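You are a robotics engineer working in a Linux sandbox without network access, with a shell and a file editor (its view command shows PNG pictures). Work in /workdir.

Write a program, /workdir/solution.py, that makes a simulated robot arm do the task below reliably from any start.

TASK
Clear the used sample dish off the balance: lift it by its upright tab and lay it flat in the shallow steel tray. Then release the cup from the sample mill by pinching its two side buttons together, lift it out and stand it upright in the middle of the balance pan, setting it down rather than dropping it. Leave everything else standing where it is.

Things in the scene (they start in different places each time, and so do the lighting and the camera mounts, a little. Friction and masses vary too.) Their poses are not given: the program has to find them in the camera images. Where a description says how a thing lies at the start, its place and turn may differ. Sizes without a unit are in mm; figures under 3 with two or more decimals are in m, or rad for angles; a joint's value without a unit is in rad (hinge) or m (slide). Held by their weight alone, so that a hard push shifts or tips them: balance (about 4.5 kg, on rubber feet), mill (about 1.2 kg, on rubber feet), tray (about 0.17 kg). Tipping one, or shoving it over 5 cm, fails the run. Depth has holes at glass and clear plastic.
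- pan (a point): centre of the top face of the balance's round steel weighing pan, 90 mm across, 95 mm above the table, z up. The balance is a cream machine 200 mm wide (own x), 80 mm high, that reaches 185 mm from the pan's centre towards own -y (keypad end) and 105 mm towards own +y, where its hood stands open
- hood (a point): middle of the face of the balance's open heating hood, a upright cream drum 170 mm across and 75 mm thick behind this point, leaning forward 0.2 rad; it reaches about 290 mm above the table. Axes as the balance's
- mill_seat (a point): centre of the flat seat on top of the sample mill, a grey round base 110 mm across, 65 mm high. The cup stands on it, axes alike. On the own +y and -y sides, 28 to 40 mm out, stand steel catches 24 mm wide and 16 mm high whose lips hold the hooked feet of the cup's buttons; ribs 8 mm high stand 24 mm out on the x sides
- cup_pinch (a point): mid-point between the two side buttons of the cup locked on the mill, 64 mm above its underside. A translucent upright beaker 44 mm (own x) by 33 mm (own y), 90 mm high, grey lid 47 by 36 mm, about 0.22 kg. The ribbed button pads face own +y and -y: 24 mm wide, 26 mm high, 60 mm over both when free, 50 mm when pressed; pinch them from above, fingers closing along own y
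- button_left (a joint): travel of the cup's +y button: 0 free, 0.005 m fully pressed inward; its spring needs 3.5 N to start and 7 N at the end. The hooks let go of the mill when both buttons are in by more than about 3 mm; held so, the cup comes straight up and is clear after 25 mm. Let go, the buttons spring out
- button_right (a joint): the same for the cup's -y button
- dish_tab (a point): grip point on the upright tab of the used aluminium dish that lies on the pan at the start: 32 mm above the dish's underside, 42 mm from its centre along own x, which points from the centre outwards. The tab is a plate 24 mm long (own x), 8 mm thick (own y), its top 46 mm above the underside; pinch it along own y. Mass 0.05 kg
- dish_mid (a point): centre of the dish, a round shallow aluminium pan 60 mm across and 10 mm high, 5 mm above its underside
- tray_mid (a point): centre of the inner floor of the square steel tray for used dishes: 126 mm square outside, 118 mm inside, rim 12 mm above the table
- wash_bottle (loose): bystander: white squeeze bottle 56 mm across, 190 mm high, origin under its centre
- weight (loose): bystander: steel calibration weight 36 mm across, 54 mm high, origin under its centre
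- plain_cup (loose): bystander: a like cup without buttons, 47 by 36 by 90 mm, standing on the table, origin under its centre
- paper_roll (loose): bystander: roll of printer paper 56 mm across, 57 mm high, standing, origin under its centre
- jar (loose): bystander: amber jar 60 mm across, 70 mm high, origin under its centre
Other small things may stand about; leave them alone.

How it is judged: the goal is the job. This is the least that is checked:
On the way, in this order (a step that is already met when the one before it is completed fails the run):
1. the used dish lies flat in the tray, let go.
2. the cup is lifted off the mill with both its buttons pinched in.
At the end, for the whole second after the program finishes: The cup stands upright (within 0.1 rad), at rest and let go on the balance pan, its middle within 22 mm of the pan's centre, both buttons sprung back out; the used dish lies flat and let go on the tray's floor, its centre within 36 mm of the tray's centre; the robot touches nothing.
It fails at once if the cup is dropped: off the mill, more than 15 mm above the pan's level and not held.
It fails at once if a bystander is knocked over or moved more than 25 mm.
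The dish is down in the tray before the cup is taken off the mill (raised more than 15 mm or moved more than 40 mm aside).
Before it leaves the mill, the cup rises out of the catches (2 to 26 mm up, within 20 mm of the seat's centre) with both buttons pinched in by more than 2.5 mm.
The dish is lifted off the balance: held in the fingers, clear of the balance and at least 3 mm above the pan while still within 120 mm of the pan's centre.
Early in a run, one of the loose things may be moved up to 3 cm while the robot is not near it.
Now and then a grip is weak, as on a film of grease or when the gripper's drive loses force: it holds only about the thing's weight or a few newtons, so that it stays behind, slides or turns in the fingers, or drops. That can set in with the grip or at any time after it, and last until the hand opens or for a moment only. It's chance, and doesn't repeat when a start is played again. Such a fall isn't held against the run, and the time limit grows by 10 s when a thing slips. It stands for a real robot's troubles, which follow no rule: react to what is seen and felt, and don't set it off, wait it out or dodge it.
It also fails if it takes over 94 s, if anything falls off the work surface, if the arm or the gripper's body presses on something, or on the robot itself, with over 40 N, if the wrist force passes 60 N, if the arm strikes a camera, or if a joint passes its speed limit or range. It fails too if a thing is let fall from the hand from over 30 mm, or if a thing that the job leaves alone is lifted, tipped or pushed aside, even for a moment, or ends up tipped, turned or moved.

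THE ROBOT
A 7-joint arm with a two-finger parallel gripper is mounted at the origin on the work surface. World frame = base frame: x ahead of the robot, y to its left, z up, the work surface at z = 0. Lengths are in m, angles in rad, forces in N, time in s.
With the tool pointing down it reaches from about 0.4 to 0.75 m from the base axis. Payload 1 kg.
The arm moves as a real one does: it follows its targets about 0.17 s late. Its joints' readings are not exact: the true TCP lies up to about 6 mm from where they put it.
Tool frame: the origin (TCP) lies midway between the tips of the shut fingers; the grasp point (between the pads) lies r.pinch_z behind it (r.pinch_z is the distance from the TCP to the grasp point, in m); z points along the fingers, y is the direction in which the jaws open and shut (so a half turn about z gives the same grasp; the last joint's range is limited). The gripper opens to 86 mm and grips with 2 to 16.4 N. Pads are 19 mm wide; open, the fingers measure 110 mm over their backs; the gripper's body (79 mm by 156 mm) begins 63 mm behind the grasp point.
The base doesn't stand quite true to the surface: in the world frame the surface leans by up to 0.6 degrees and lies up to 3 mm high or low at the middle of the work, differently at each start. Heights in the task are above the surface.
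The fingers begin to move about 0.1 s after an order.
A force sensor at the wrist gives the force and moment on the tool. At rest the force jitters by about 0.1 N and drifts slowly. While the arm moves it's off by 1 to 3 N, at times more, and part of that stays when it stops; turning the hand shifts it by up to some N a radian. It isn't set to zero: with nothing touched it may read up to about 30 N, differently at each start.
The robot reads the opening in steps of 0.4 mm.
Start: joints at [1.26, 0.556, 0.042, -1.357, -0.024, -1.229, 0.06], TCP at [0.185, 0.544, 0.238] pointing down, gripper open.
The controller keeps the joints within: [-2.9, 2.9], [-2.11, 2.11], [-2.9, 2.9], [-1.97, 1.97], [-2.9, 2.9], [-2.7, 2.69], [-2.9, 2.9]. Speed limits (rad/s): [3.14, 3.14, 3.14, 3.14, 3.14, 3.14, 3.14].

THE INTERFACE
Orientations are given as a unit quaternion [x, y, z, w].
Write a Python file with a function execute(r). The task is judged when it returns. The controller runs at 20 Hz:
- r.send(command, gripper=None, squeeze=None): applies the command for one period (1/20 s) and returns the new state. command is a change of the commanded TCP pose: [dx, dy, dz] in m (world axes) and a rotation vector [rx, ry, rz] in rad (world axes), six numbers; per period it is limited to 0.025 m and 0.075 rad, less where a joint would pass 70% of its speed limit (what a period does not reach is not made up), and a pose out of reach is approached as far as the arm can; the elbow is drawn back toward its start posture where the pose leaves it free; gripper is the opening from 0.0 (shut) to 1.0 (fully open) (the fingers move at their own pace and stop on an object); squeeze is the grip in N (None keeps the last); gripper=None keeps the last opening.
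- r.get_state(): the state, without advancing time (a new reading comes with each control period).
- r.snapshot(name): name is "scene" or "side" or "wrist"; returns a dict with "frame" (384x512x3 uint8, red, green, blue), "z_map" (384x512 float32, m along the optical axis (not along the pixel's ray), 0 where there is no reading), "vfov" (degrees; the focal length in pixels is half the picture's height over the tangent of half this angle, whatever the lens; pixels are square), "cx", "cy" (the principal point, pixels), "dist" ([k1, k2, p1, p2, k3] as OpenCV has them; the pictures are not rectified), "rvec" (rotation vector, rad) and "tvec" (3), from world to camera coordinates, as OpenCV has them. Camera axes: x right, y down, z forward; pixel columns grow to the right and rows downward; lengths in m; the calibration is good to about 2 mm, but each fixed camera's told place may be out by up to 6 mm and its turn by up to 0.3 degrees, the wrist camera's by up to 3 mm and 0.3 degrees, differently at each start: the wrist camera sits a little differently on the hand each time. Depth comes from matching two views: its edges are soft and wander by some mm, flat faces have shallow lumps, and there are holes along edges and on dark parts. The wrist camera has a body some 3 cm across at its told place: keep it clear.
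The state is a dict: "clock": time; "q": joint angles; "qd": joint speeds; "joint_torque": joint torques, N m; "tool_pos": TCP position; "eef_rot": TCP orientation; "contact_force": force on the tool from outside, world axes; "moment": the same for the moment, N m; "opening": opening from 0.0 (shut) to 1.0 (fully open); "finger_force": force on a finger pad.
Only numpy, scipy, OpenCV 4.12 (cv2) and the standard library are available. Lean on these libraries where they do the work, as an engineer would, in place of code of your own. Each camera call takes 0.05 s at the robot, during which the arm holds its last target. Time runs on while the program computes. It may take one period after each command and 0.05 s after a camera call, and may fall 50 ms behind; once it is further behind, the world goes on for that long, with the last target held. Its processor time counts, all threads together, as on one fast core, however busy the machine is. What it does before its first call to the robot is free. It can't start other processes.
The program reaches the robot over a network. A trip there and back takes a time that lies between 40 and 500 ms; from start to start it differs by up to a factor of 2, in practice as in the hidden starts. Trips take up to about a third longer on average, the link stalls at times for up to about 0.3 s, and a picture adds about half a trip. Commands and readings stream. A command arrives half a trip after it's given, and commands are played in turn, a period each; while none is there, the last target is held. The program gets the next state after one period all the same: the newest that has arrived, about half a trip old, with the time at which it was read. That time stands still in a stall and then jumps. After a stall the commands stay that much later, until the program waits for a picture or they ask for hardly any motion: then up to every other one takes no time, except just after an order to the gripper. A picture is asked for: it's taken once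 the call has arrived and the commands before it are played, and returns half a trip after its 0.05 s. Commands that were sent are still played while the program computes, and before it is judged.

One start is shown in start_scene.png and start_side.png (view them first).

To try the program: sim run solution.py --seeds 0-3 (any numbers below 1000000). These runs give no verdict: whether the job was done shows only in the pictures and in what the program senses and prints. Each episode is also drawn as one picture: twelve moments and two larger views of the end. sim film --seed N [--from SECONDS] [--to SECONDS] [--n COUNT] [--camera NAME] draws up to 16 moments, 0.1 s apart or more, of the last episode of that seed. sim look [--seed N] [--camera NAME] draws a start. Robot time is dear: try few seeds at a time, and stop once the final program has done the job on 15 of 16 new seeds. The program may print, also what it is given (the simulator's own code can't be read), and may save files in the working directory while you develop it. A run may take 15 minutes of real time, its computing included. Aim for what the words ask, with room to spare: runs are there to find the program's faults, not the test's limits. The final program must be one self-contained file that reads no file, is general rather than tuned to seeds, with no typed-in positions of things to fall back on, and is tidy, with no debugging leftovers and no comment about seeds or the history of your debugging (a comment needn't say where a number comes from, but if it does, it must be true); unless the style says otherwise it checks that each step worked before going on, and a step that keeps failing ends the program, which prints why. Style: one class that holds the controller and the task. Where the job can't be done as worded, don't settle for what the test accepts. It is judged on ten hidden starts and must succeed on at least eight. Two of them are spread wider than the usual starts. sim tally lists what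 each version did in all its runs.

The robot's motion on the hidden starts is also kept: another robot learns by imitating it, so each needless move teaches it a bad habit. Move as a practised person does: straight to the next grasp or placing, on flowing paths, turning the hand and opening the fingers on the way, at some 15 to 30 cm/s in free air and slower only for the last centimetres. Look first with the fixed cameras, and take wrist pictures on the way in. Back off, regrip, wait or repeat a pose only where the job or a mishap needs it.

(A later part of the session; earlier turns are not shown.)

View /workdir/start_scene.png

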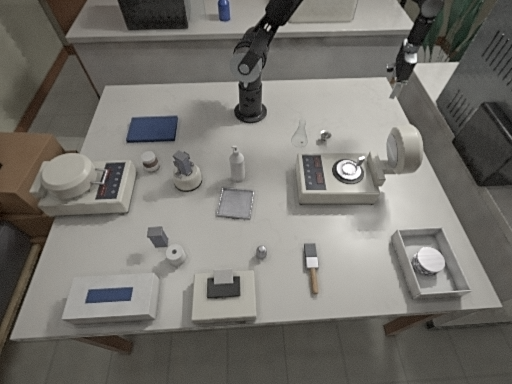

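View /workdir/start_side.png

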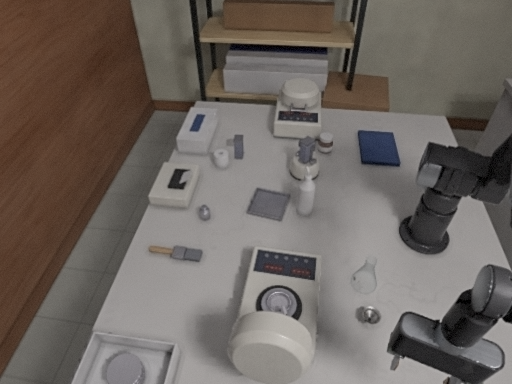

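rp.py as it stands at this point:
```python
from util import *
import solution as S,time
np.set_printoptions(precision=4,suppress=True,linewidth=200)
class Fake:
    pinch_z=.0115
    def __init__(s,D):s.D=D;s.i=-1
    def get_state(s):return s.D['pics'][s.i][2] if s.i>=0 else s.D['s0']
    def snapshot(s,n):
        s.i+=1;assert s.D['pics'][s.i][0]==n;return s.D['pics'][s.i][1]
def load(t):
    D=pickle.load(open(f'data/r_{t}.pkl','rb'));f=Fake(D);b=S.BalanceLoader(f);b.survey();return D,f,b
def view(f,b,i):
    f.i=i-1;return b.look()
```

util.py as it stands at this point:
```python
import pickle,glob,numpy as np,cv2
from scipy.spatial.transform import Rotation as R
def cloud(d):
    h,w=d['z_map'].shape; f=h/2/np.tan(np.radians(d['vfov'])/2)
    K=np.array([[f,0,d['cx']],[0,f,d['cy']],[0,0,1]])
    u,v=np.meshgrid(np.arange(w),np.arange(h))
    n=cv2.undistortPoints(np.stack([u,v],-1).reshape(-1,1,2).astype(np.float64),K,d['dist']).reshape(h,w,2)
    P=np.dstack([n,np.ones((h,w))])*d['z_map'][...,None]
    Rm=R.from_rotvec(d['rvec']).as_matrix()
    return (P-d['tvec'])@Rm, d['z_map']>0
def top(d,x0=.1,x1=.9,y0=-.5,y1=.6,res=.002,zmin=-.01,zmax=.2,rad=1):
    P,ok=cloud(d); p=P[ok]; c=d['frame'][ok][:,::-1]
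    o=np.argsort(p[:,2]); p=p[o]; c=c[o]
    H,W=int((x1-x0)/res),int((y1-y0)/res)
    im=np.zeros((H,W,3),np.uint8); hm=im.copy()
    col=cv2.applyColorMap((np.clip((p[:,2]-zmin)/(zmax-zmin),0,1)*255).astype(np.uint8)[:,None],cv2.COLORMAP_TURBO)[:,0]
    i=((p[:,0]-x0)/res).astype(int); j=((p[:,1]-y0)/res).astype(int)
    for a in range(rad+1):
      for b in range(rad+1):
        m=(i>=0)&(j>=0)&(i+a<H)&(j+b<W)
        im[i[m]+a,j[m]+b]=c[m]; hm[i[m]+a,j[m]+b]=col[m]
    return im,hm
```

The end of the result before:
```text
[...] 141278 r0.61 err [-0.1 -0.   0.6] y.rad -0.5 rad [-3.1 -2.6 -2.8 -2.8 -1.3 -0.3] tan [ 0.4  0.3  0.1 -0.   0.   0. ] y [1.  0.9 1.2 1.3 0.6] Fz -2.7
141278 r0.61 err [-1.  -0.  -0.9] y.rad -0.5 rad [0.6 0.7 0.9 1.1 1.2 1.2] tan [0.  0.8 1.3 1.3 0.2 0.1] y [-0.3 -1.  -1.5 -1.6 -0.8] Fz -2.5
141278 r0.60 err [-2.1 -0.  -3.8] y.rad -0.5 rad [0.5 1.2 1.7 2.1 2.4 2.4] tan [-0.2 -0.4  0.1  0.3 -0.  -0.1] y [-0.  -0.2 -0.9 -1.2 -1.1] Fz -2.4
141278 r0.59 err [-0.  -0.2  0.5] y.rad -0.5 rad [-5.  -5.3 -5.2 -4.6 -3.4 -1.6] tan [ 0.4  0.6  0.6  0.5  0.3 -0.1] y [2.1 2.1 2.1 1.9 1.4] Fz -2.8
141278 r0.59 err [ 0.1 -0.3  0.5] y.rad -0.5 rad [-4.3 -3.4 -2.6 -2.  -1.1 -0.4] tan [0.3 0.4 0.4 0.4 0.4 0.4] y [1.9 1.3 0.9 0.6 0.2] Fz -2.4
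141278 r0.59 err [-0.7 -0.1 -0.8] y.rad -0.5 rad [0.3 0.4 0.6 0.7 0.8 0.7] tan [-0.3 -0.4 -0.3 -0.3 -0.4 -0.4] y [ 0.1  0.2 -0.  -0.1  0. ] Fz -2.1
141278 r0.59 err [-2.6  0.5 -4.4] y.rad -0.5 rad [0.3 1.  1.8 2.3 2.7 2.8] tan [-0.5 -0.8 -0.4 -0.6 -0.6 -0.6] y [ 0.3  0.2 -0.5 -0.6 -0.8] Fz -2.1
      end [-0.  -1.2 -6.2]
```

```bash
cd /workdir; cat > t1.py <<'E'
from rp import *
ims=[]
for t in ['004668','141278']:
    D,f,b=load(t)
    for i in range(3,12):
        v=view(f,b,i);d=D['pics'][i][1];c=-R.from_rotvec(d['rvec']).as_matrix().T@d['tvec']
        print(i,c,[ (x[0],round(x[1],3),round(x[2],3)) for x in b.top_faces(v,.047,.036)],b.locate(b.cup,v,.06))
        if i in(3,4,5,6,7,9):ims.append(d['frame'][40:340,130:430,::-1])
        p=v.points[v.seen];q=p[(S.spread(p,b.cup.pose)<.04)&(abs(p[:,2]-b.cup.pose[2]-.09)<.004)];print('     ',S.bounding_rectangle(q),np.std(q[:,2]))
cv2.imwrite('m.png',np.vstack([np.hstack(ims[:6]),np.hstack(ims[6:])]))
E
python3 t1.py
```

View /workdir/m.png

```text
3 [ 0.569  -0.0206  0.343 ] [(array([ 0.6296, -0.0856,  0.1546]), np.float64(2.066), np.float64(0.016))] True
      (array([ 0.6301, -0.0861]), 0.04835984855890274, 0.03517936170101166, np.float64(2.0638879928950926)) 0.00082174875
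4 [ 0.5762 -0.0326  0.3216] [(array([ 0.6305, -0.0874,  0.1546]), np.float64(2.07), np.float64(0.013))] True
      (array([ 0.6313, -0.0881]), 0.04861250892281532, 0.035683274269104004, np.float64(2.06070268578379)) 0.0008055387
5 [ 0.5769 -0.0345  0.3214] [(array([ 0.6239, -0.0774,  0.1573]), np.float64(2.158), np.float64(0.25))] True
      (array([ 0.6257, -0.0792]), 0.04793078452348709, 0.03626621142029762, np.float64(2.1492670066512427)) 0.0023174393
6 [ 0.5658 -0.0294  0.3242] [(array([ 0.6175, -0.0741,  0.1567]), np.float64(2.173), np.float64(0.348))] True
      (array([ 0.6216, -0.0787]), 0.043190836906433105, 0.037780702114105225, np.float64(2.1855859325962252)) 0.002286111
7 [ 0.5588 -0.0269  0.3236] [] False
      (array([ 0.6162, -0.0719]), 0.0375826433300972, 0.03192388266324997, np.float64(0.6973399430056513)) 0.0022996457
8 [ 0.5587 -0.0269  0.3236] [] False
      (array([ 0.6165, -0.0709]), 0.03672197088599205, 0.031696904450654984, np.float64(0.6228718336565285)) 0.0023199983
9 [ 0.5587 -0.0272  0.3236] [(array([ 0.6105, -0.063 ,  0.1542]), np.float64(2.164), np.float64(0.555))] True
      (array([ 0.6162, -0.07  ]), 0.037538446485996246, 0.037185296416282654, np.float64(0.6106906014095334)) 0.002310069
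10 [ 0.5521 -0.0157  0.3208] [] False
      (array([ 0.6154, -0.0689]), 0.039391566067934036, 0.03769083321094513, np.float64(2.1479231755651886)) 0.0022881953
11 [ 0.5521 -0.0149  0.3211] [] False
      (array([ 0.6093, -0.0594]), 0.03726973012089729, 0.02483571507036686, np.float64(0.5921512052180286)) 0.0023105072
3 [ 0.6539 -0.2013  0.3406] [(array([ 0.5903, -0.1821,  0.157 ]), np.float64(2.353), np.float64(0.003))] True
      (array([ 0.5895, -0.1822]), 0.04734666645526886, 0.03685057908296585, np.float64(2.3699029787454733)) 0.0008319989
4 [ 0.6564 -0.2178  0.3239] [(array([ 0.8228, -0.1284,  0.071 ]), np.float64(1.579), np.float64(0.616)), (array([ 0.5805, -0.1731,  0.1595]), np.float64(2.368), np.float64(0.232))] True
      (array([ 0.5809, -0.1749]), 0.04462471231818199, 0.037427932024002075, np.float64(2.3461064359831245)) 0.0022586924
5 [ 0.6471 -0.2079  0.3261] [(array([ 0.5815, -0.1733,  0.1597]), np.float64(2.344), np.float64(0.228))] True
      (array([ 0.5823, -0.1746]), 0.04448084160685539, 0.03705785050988197, np.float64(2.33691493495488)) 0.0023040394
6 [ 0.6472 -0.2096  0.3264] [(array([ 0.5792, -0.1719,  0.1597]), np.float64(2.358), np.float64(0.277))] True
      (array([ 0.5804, -0.1746]), 0.04230722412467003, 0.03745868802070618, np.float64(2.3469835480881422)) 0.0023049656
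7 [ 0.6454 -0.2071  0.3264] [(array([ 0.571 , -0.1632,  0.1581]), np.float64(2.346), np.float64(0.462))] True
      (array([ 0.5741, -0.1691]), 0.03837741166353226, 0.03372616693377495, np.float64(0.7854661405842726)) 0.002341539
8 [ 0.6368 -0.1989  0.3249] [(array([ 0.5709, -0.1625,  0.1577]), np.float64(2.348), np.float64(0.474))] True
      (array([ 0.5746, -0.1684]), 0.03847356140613556, 0.03428564965724945, np.float64(0.7892256585161102)) 0.002328507
9 [ 0.6368 -0.1982  0.3246] [(array([ 0.571 , -0.1624,  0.1579]), np.float64(2.358), np.float64(0.482))] True
      (array([ 0.5748, -0.1682]), 0.03847934678196907, 0.033652737736701965, np.float64(0.7899307304147086)) 0.0023393924
10 [ 0.6373 -0.1972  0.3247] [(array([ 0.5672, -0.1596,  0.1565]), np.float64(2.342), np.float64(0.548))] True
      (array([ 0.5712, -0.1658]), 0.03886346518993378, 0.03124276176095009, np.float64(0.7839225724164627)) 0.002404946
11 [ 0.6329 -0.1954  0.3234] [] False
      (array([0., 0.]), 0.0, 0.0, np.float64(0.0)) nan
numpy/_core/_methods.py:222: RuntimeWarning: Degrees of freedom <= 0 for slice
  ret = _var(a, axis=axis, dtype=dtype, out=out, ddof=ddof,
numpy/_core/_methods.py:180: RuntimeWarning: invalid value encountered in divide
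  arrmean = um.true_divide(arrmean, div, out=arrmean,
numpy/_core/_methods.py:214: RuntimeWarning: invalid value encountered in divide
  ret = ret.dtype.type(ret / rcount)
```

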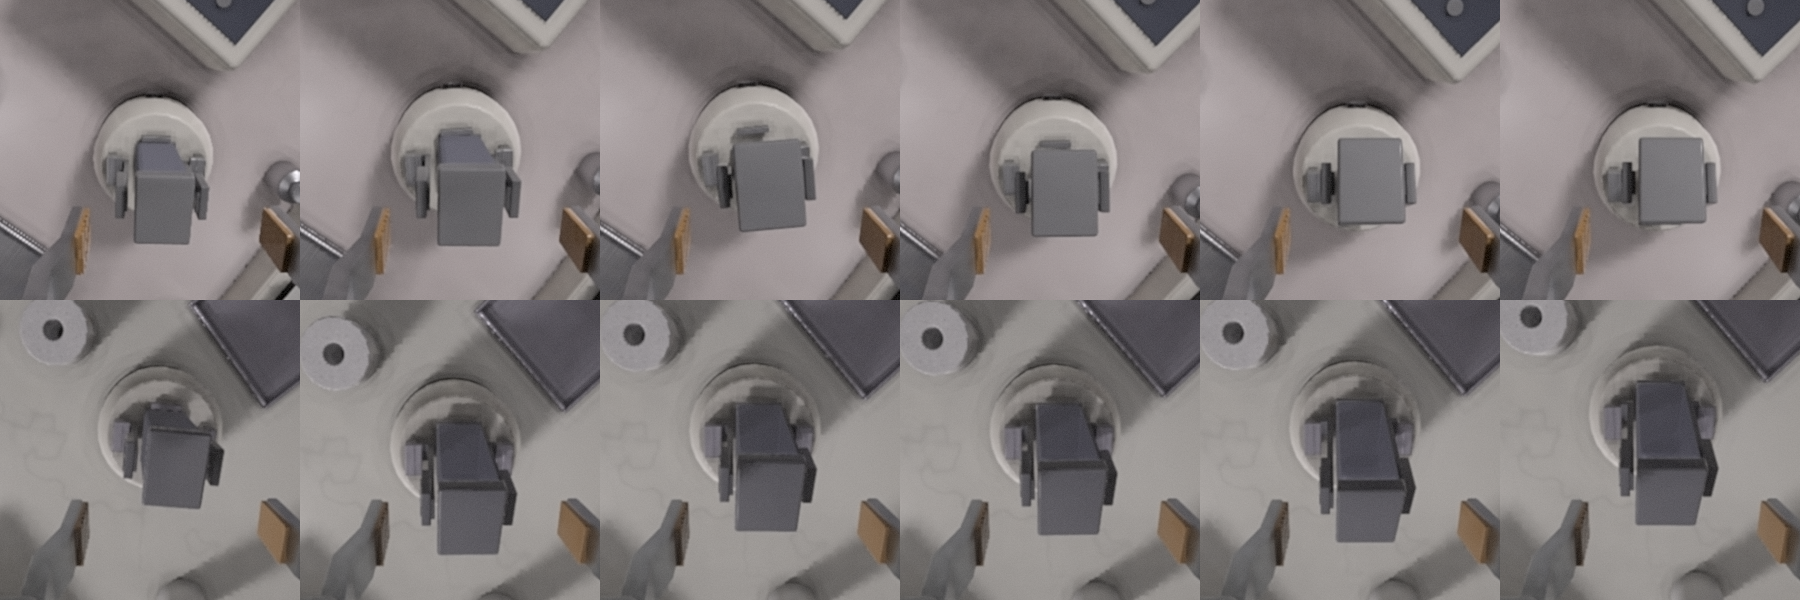

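```bash
cd /workdir; cat > t2.py <<'E'
from util import *
np.set_printoptions(precision=2,suppress=True,linewidth=220)
for f in ['old/r_141278.pkl','old/r_063154.pkl','data/r_004668.pkl']:
    L=pickle.load(open(f,'rb'))['log']
    I=[i for i,l in enumerate(L) if l[1]==0 and l[3]['opening']>.8][:2]
    for i in I:
      s0=L[i][3];H=(R.from_quat(s0['eef_rot'])*R.from_euler('x',np.pi)).inv();print(f)
      for l in L[i+8:i+60:2]:
        s=l[3];F=H.apply(s['contact_force']-s0['contact_force']);M=H.apply(s['moment']-s0['moment'])
        if np.linalg.norm(F)>2.5 and s['finger_force']>10:print('  ',H.apply(s['tool_pos']-s0['tool_pos'])*1e3,F,M)
E
python3 t2.py
```

```text
old/r_141278.pkl
   [ 0.19 -2.   -3.92] [-1.55 -2.1   4.75] [-0.42  0.19 -0.02]
   [ 0.15 -1.99 -3.98] [-2.61 -1.91  7.41] [-0.34  0.31  0.01]
   [ 0.12 -1.95 -3.99] [-2.36 -2.18  7.28] [-0.41  0.29  0.  ]
   [ 0.15 -1.99 -3.98] [-2.48 -2.09  7.3 ] [-0.38  0.3   0.01]
   [ 0.13 -1.98 -3.98] [-2.31 -1.96  7.04] [-0.38  0.28 -0.  ]
   [ 0.09 -1.96 -3.9 ] [-1.77 -1.98  4.08] [-0.43  0.21  0.01]
   [-1.93  0.8  -1.11] [ 1.06 -0.16 -7.63] [-0.22 -0.34  0.02]
   [-3.64 -0.92  0.63] [ -0.46   0.33 -10.84] [-0.19 -0.33  0.09]
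   [-4.8  -3.59  4.88] [ -1.    -1.15 -11.33] [-0.5  -0.09  0.04]
   [-3.85 -3.47  9.65] [ -0.72  -1.25 -11.29] [-0.59  0.03  0.01]
old/r_063154.pkl
   [ 0.7   1.31 -6.92] [-0.86 -0.97  5.98] [-0.12  0.16  0.01]
   [ 0.76  1.35 -6.93] [-1.13 -0.87  7.02] [-0.16  0.16 -0.  ]
   [ 0.78  1.3  -6.95] [-1.17 -0.88  7.75] [-0.09  0.2   0.  ]
   [ 0.83  1.27 -6.98] [-1.47 -0.76  8.71] [-0.07  0.24  0.01]
   [ 0.86  1.29 -6.98] [-1.45 -0.66  9.62] [-0.04  0.28  0.  ]
   [ 0.88  1.28 -7.01] [-1.74 -0.59 10.22] [-0.02  0.31  0.  ]
   [ 0.95  1.27 -7.01] [-1.81 -0.68 10.6 ] [0.01 0.36 0.  ]
   [ 0.53  1.34 -6.84] [ 0.3  -1.12  2.97] [-0.23 -0.07  0.  ]
   [-1.83  2.67 -6.38] [ 0.7  -0.63 -3.06] [-0.12 -0.35  0.02]
   [-3.32  3.49 -3.58] [ 1.41 -0.1  -9.07] [-0.31 -0.54  0.1 ]
   [-6.24  2.52  0.54] [ -1.16  -1.81 -11.11] [-0.43  0.04  0.05]
   [-6.08  1.94  2.81] [ -1.46  -1.71 -11.26] [-0.5   0.12  0.03]
   [-1.77  1.85 11.75] [ -0.49  -1.16 -11.93] [-0.48 -0.05 -0.  ]
   [-1.07  2.99 15.44] [ -1.02  -0.28 -12.16] [-0.36 -0.01 -0.  ]
data/r_004668.pkl
   [-0.24 -0.14 -4.29] [ 1.02 -1.71  2.02] [-0.19 -0.29  0.01]
   [-0.22 -0.15 -4.32] [ 0.95 -1.89  2.48] [-0.2  -0.32  0.  ]
   [-0.24 -0.15 -4.3 ] [ 1.06 -1.57  2.99] [-0.15 -0.34 -0.02]
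   [-0.18 -0.15 -4.34] [ 0.45 -2.12  2.33] [-0.34 -0.2  -0.02]
   [ 0.09  0.79 -4.28] [-1.26 -3.17  0.22] [-0.62  0.16 -0.01]
   [ 1.54  5.54 -3.87] [-1.18 -0.23 -3.95] [ 0.04  0.3  -0.02]
   [ 1.81  5.28 -1.98] [ -1.81  -1.42 -10.18] [-0.19  0.34 -0.05]
   [1.98 3.06 0.82] [ -0.33  -1.37 -10.8 ] [-0.45  0.11 -0.02]
   [2.05 0.81 3.45] [ -0.44  -2.37 -11.55] [-0.57  0.05 -0.02]
   [1.65 0.78 4.78] [ -0.33  -1.84 -11.89] [-0.5   0.02 -0.01]
   [1.14 0.77 5.48] [ -0.09  -1.63 -11.53] [-0.47  0.01  0.01]
   [1.23 0.83 5.4 ] [  0.2   -1.43 -11.51] [-0.46 -0.04 -0.01]
   [0.37 0.61 5.52] [  0.4   -0.34 -10.36] [-0.16 -0.13 -0.  ]
   [-1.1  -0.03  5.91] [ 0.07  0.24 -9.25] [ 0.06 -0.06 -0.01]
   [-2.28 -0.71  5.82] [-0.12  0.98 -7.83] [ 0.24 -0.07 -0.01]
   [-2.58 -2.1   4.11] [ 0.31  0.34 -3.61] [ 0.1  -0.09 -0.01]
   [-1.99 -1.17 -1.17] [ 0.25  0.56 -2.49] [ 0.15 -0.08 -0.  ]
data/r_004668.pkl
   [-0.1   0.44 -0.96] [-2.32 -1.35 -1.18] [-0.37  0.53  0.  ]
   [ 0.04  1.03 -0.96] [-2.85 -1.5  -1.28] [-0.4   0.67  0.01]
   [ 0.18  1.63 -0.9 ] [-3.14 -1.36 -1.27] [-0.4   0.72  0.01]
   [ 0.51  2.58 -0.7 ] [-3.11 -1.03 -2.62] [-0.27  0.82  0.02]
   [0.79 3.89 0.42] [-3.42  0.11 -3.66] [-0.07  0.76  0.04]
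   [2.32 3.83 0.66] [-2.44  0.51 -8.48] [-0.11  0.56  0.  ]
   [4.38 3.45 1.01] [-0.01  0.75 -9.88] [-0.16  0.11 -0.05]
   [3.9  1.81 3.02] [  0.91  -0.83 -10.64] [-0.35 -0.08 -0.01]
   [ 2.82 -0.05  5.43] [  0.66  -1.12 -11.01] [-0.51 -0.02  0.  ]
   [ 2.57 -0.71  6.79] [  0.14  -1.11 -11.9 ] [-0.57  0.01  0.  ]
   [ 2.5  -0.58  7.96] [  0.34  -1.19 -12.43] [-0.56 -0.05 -0.01]
   [ 2.15 -0.92  9.18] [ -0.14  -0.96 -12.37] [-0.56 -0.01  0.  ]
   [ 2.06 -1.26  9.86] [  0.42  -1.34 -12.21] [-0.59 -0.03  0.01]
   [ 1.89 -0.9  10.  ] [  0.17  -0.86 -12.37] [-0.55 -0.04  0.01]
   [ 1.66 -0.84 10.14] [  0.15  -0.78 -12.16] [-0.55 -0.02  0.  ]
   [ 1.72 -0.98 10.26] [  0.28  -0.75 -12.25] [-0.56 -0.05  0.  ]
   [ 1.6  -0.98 10.27] [  0.21  -1.09 -12.3 ] [-0.58 -0.04 -0.  ]
   [ 1.58 -0.91 10.3 ] [  0.26  -1.08 -12.4 ] [-0.55 -0.04 -0.  ]
   [ 1.   -1.1  10.37] [  0.71   0.07 -10.99] [-0.27 -0.1  -0.01]
```

```bash
cd /workdir; mv data/r_* /tmp/; cp old/r_* data/; cat > t3.py <<'E'
from rp import *
ims=[]
for t in ['018093','062495','004668','056819','141278','063154','002366','062784']:
    D,f,b=load(t);t0=b.tray.copy();v=view(f,b,5);b.measure_tray(v);print(t,t0,b.tray)
    ims.append(np.vstack([D['pics'][i][1]['frame'][...,::-1] for i in(5,6)]))
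cv2.imwrite('m.png',np.vstack([np.hstack(ims[:4]),np.hstack(ims[4:])]))
E
python3 t3.py
```

View /workdir/m.png

```text
018093 [ 0.438 -0.358  0.003  0.     0.   ] [ 0.4566 -0.3739  0.0064  0.0095  0.    ]
062495 [ 0.382 -0.29   0.003  1.309  0.   ] [ 0.3956 -0.3077  0.0069  1.3665  0.    ]
004668 [ 0.538 -0.31   0.003  1.309  0.   ] [ 0.5565 -0.3088  0.0016  1.4191  0.    ]
056819 [ 0.474 -0.354  0.003  0.     0.   ] [ 0.4943 -0.3667  0.0021 -0.003   0.    ]
141278 [ 0.57  -0.326  0.003  0.     0.   ] [ 0.5926 -0.3379  0.0056 -0.0161  0.    ]
063154 [ 0.626  -0.234   0.003   0.2618  0.    ] [ 0.6483 -0.2428  0.0101  0.1363  0.    ]
002366 [ 0.646 -0.218  0.003  1.309  0.   ] [ 0.6612 -0.2157  0.0059  1.4646  0.    ]
062784 [ 0.47  -0.226  0.003  1.309  0.   ] [ 0.4927 -0.2261  0.0068  1.3924  0.    ]
```

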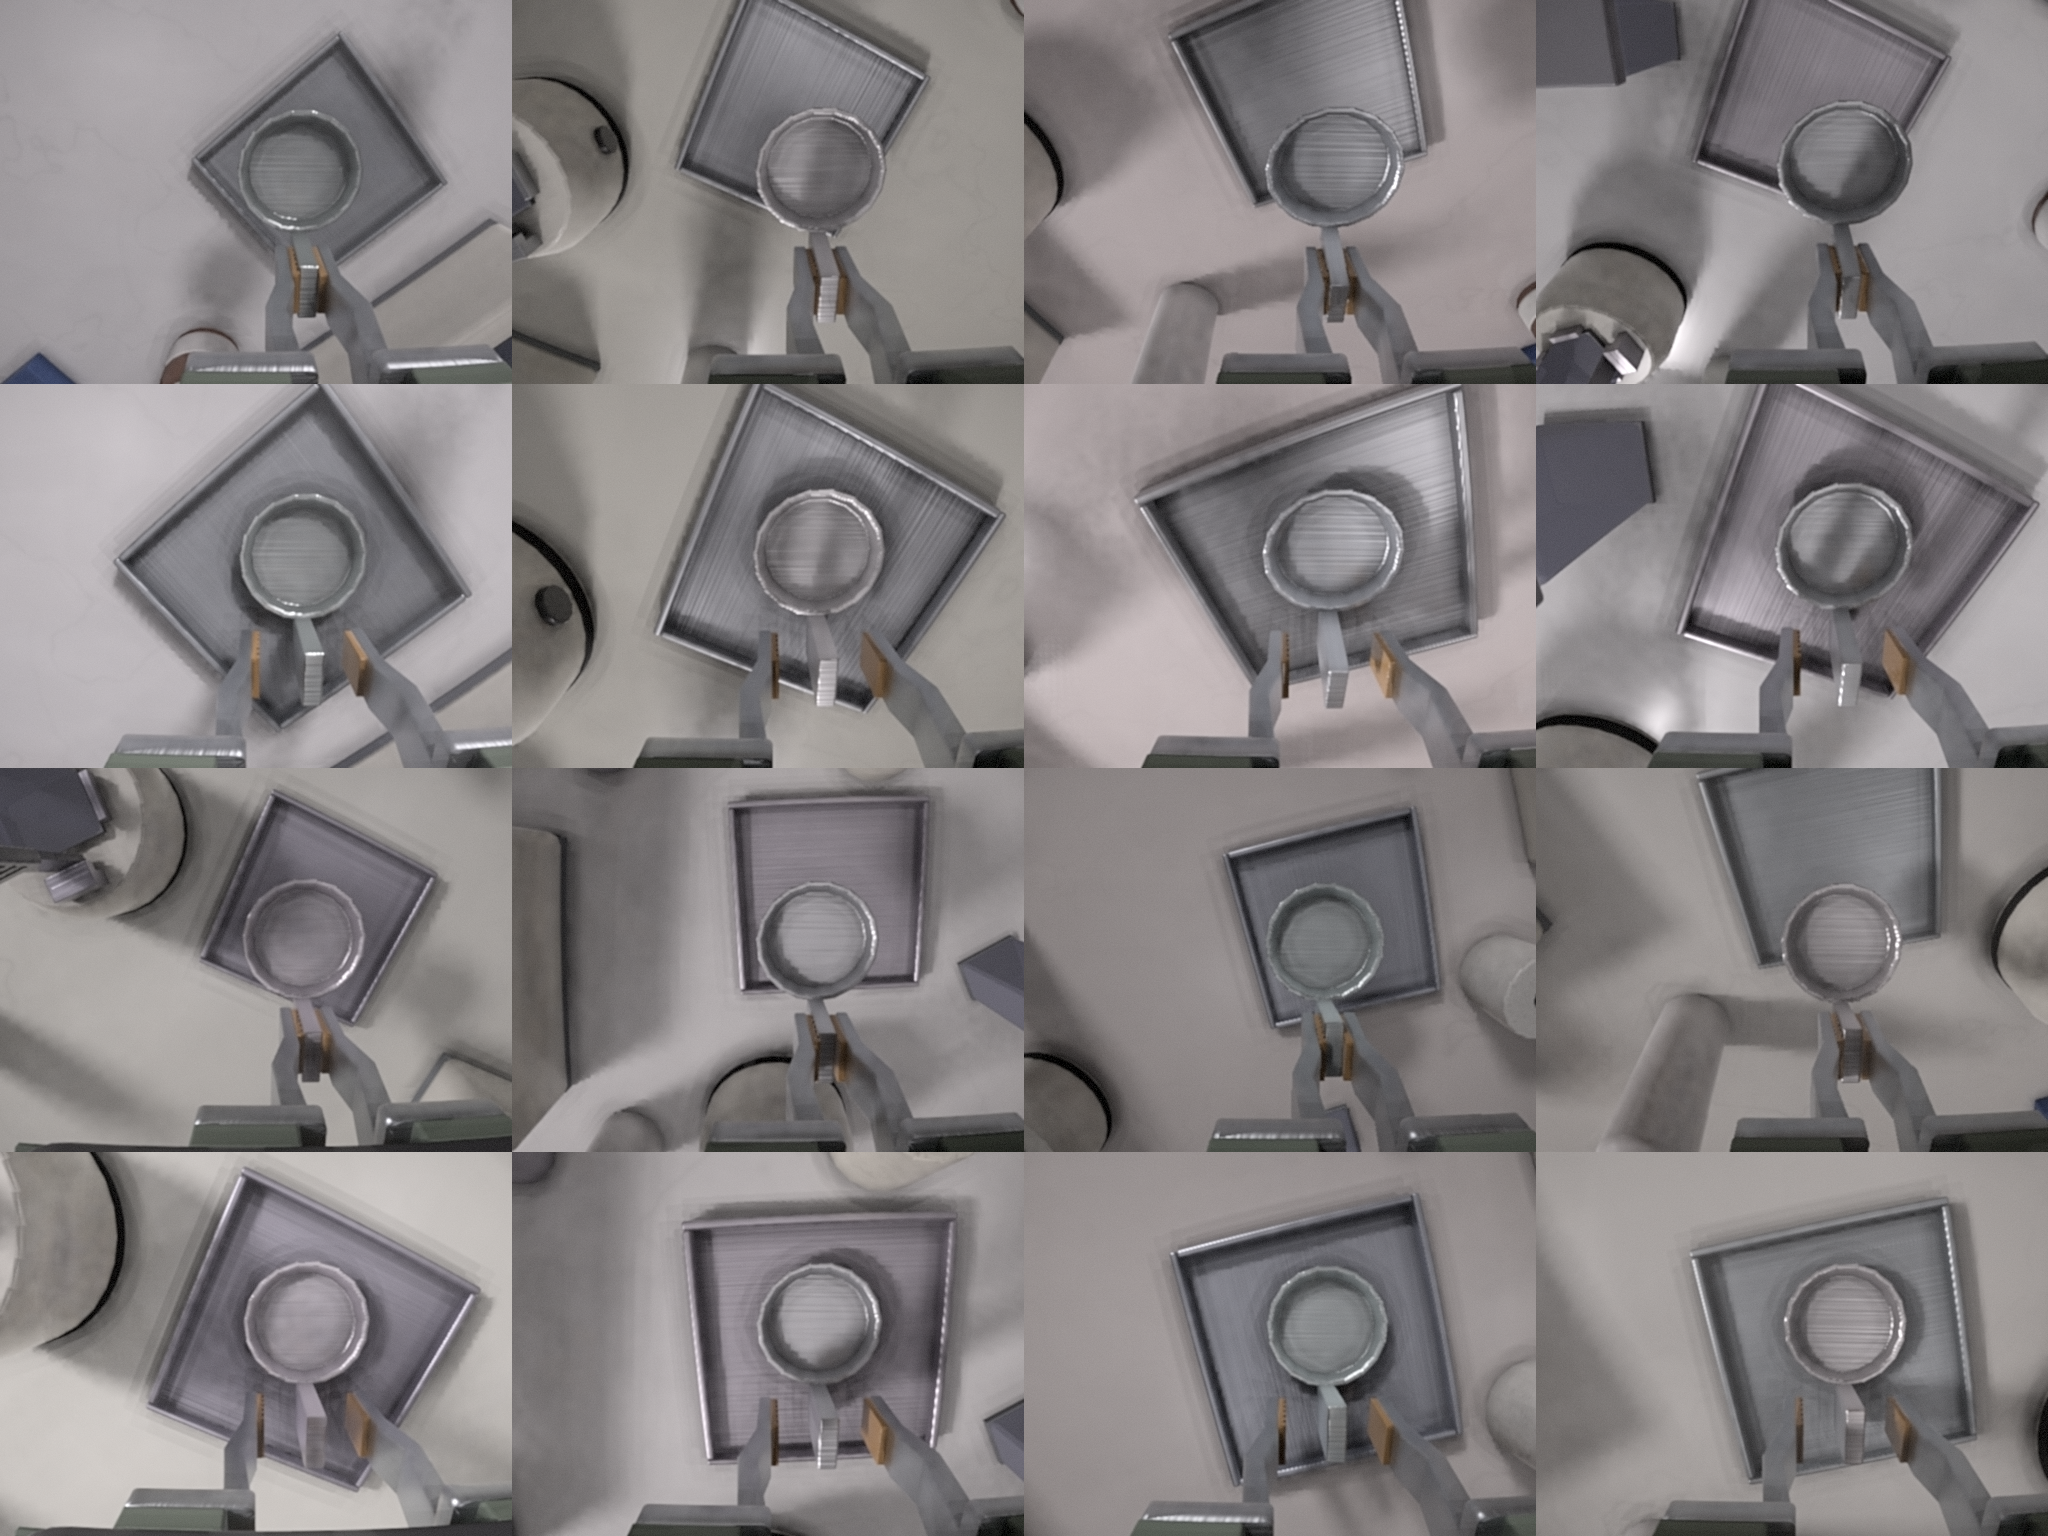

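```bash
cd /workdir; cat > t4.py <<'E'
from rp import *
ims=[]
for t in ['018093','062495','004668','056819','141278','063154','002366','062784']:
    D,f,b=load(t);t0=b.tray.copy();p0=b.pan.copy();c0=b.cup.pose.copy()
    v=view(f,b,3);b.locate(b.dish,v,.06);b.measure_pan(v)
    v=view(f,b,5);b.measure_tray(v);v=view(f,b,7);b.locate(b.cup,v,.06)
    print(t,'pan',(b.pan-p0)[:3]*1e3,'cup',c0[:2],(b.cup.pose-c0)[:3]*1e3,S.wrap(b.cup.pose[3]-c0[3],np.pi),'tray',(b.tray-t0)[:2]*1e3,[b.find_tray(b.level(D['pics'][i][1]))[:2] for i in(0,4)])
    if len(ims)<3:
        row=[]
        for i in(0,4,-2,5):
            im=top(D['pics'][i][1],x0=t0[0]-.15,x1=t0[0]+.15,y0=t0[1]-.15,y1=t0[1]+.15,res=.001,rad=3)[0][:299,:299].copy();cv2.drawMarker(im,(150,150),(0,0,255));row.append(im)
        ims.append(np.hstack(row))
cv2.imwrite('m.png',np.vstack(ims))
E
python3 t4.py
```

View /workdir/m.png

```text
018093 pan [-0.0051 -6.2522  0.4913] cup [ 0.7151 -0.0803] [-4.3286 -6.3663  0.0657] -0.142188167970148 tray [ 18.6152 -15.936 ] [array([ 0.438, -0.358]), array([ 0.458, -0.366])]
062495 pan [ 7.3372 -4.6317  5.7446] cup [ 0.558  -0.2409] [ 0.4774 -5.477   3.5584] -0.06835841833431733 tray [ 13.6046 -17.6658] [array([ 0.382, -0.29 ]), array([ 0.386, -0.306])]
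004668 pan [ -0.0685 -11.5168   1.7766] cup [ 0.6304 -0.0761] [-0.6434 -9.4344 -0.3686] 0.007509015720073897 tray [18.4723  1.1563] [array([ 0.538, -0.31 ]), array([ 0.554, -0.302])]
056819 pan [-0.164  -3.4766 -0.1058] cup [ 0.5845 -0.1496] [-4.3333 -5.4723 -0.2708] -0.01974287868811153 tray [ 20.347  -12.7365] [array([ 0.474, -0.354]), array([ 0.494, -0.362])]
141278 pan [ 6.0444 -3.8555  1.4723] cup [ 0.5902 -0.1765] [-0.0375 -5.7292  1.9103] -0.07974496331203262 tray [ 22.5887 -11.9173] [array([ 0.57 , -0.326]), array([ 0.59 , -0.334])]
063154 pan [-0.9697 -8.5099  7.2838] cup [ 0.4844 -0.2178] [-10.2646  -5.5068   6.7983] -0.04045115327137694 tray [22.2966 -8.7899] [array([ 0.626, -0.234]), array([ 0.65 , -0.238])]
002366 pan [-5.6486 -2.3511  1.9612] cup [ 0.3949 -0.2803] [-12.566   -3.4404   2.6121] 0.05997585248718407 tray [15.1935  2.2711] [array([ 0.646, -0.218]), array([ 0.662, -0.214])]
062784 pan [  4.1493 -10.0983   1.1321] cup [ 0.3911 -0.3564] [-3.8372 -9.806   4.0246] 0.04001645880244897 tray [22.7428 -0.1324] [array([ 0.47 , -0.226]), array([ 0.486, -0.218])]
```

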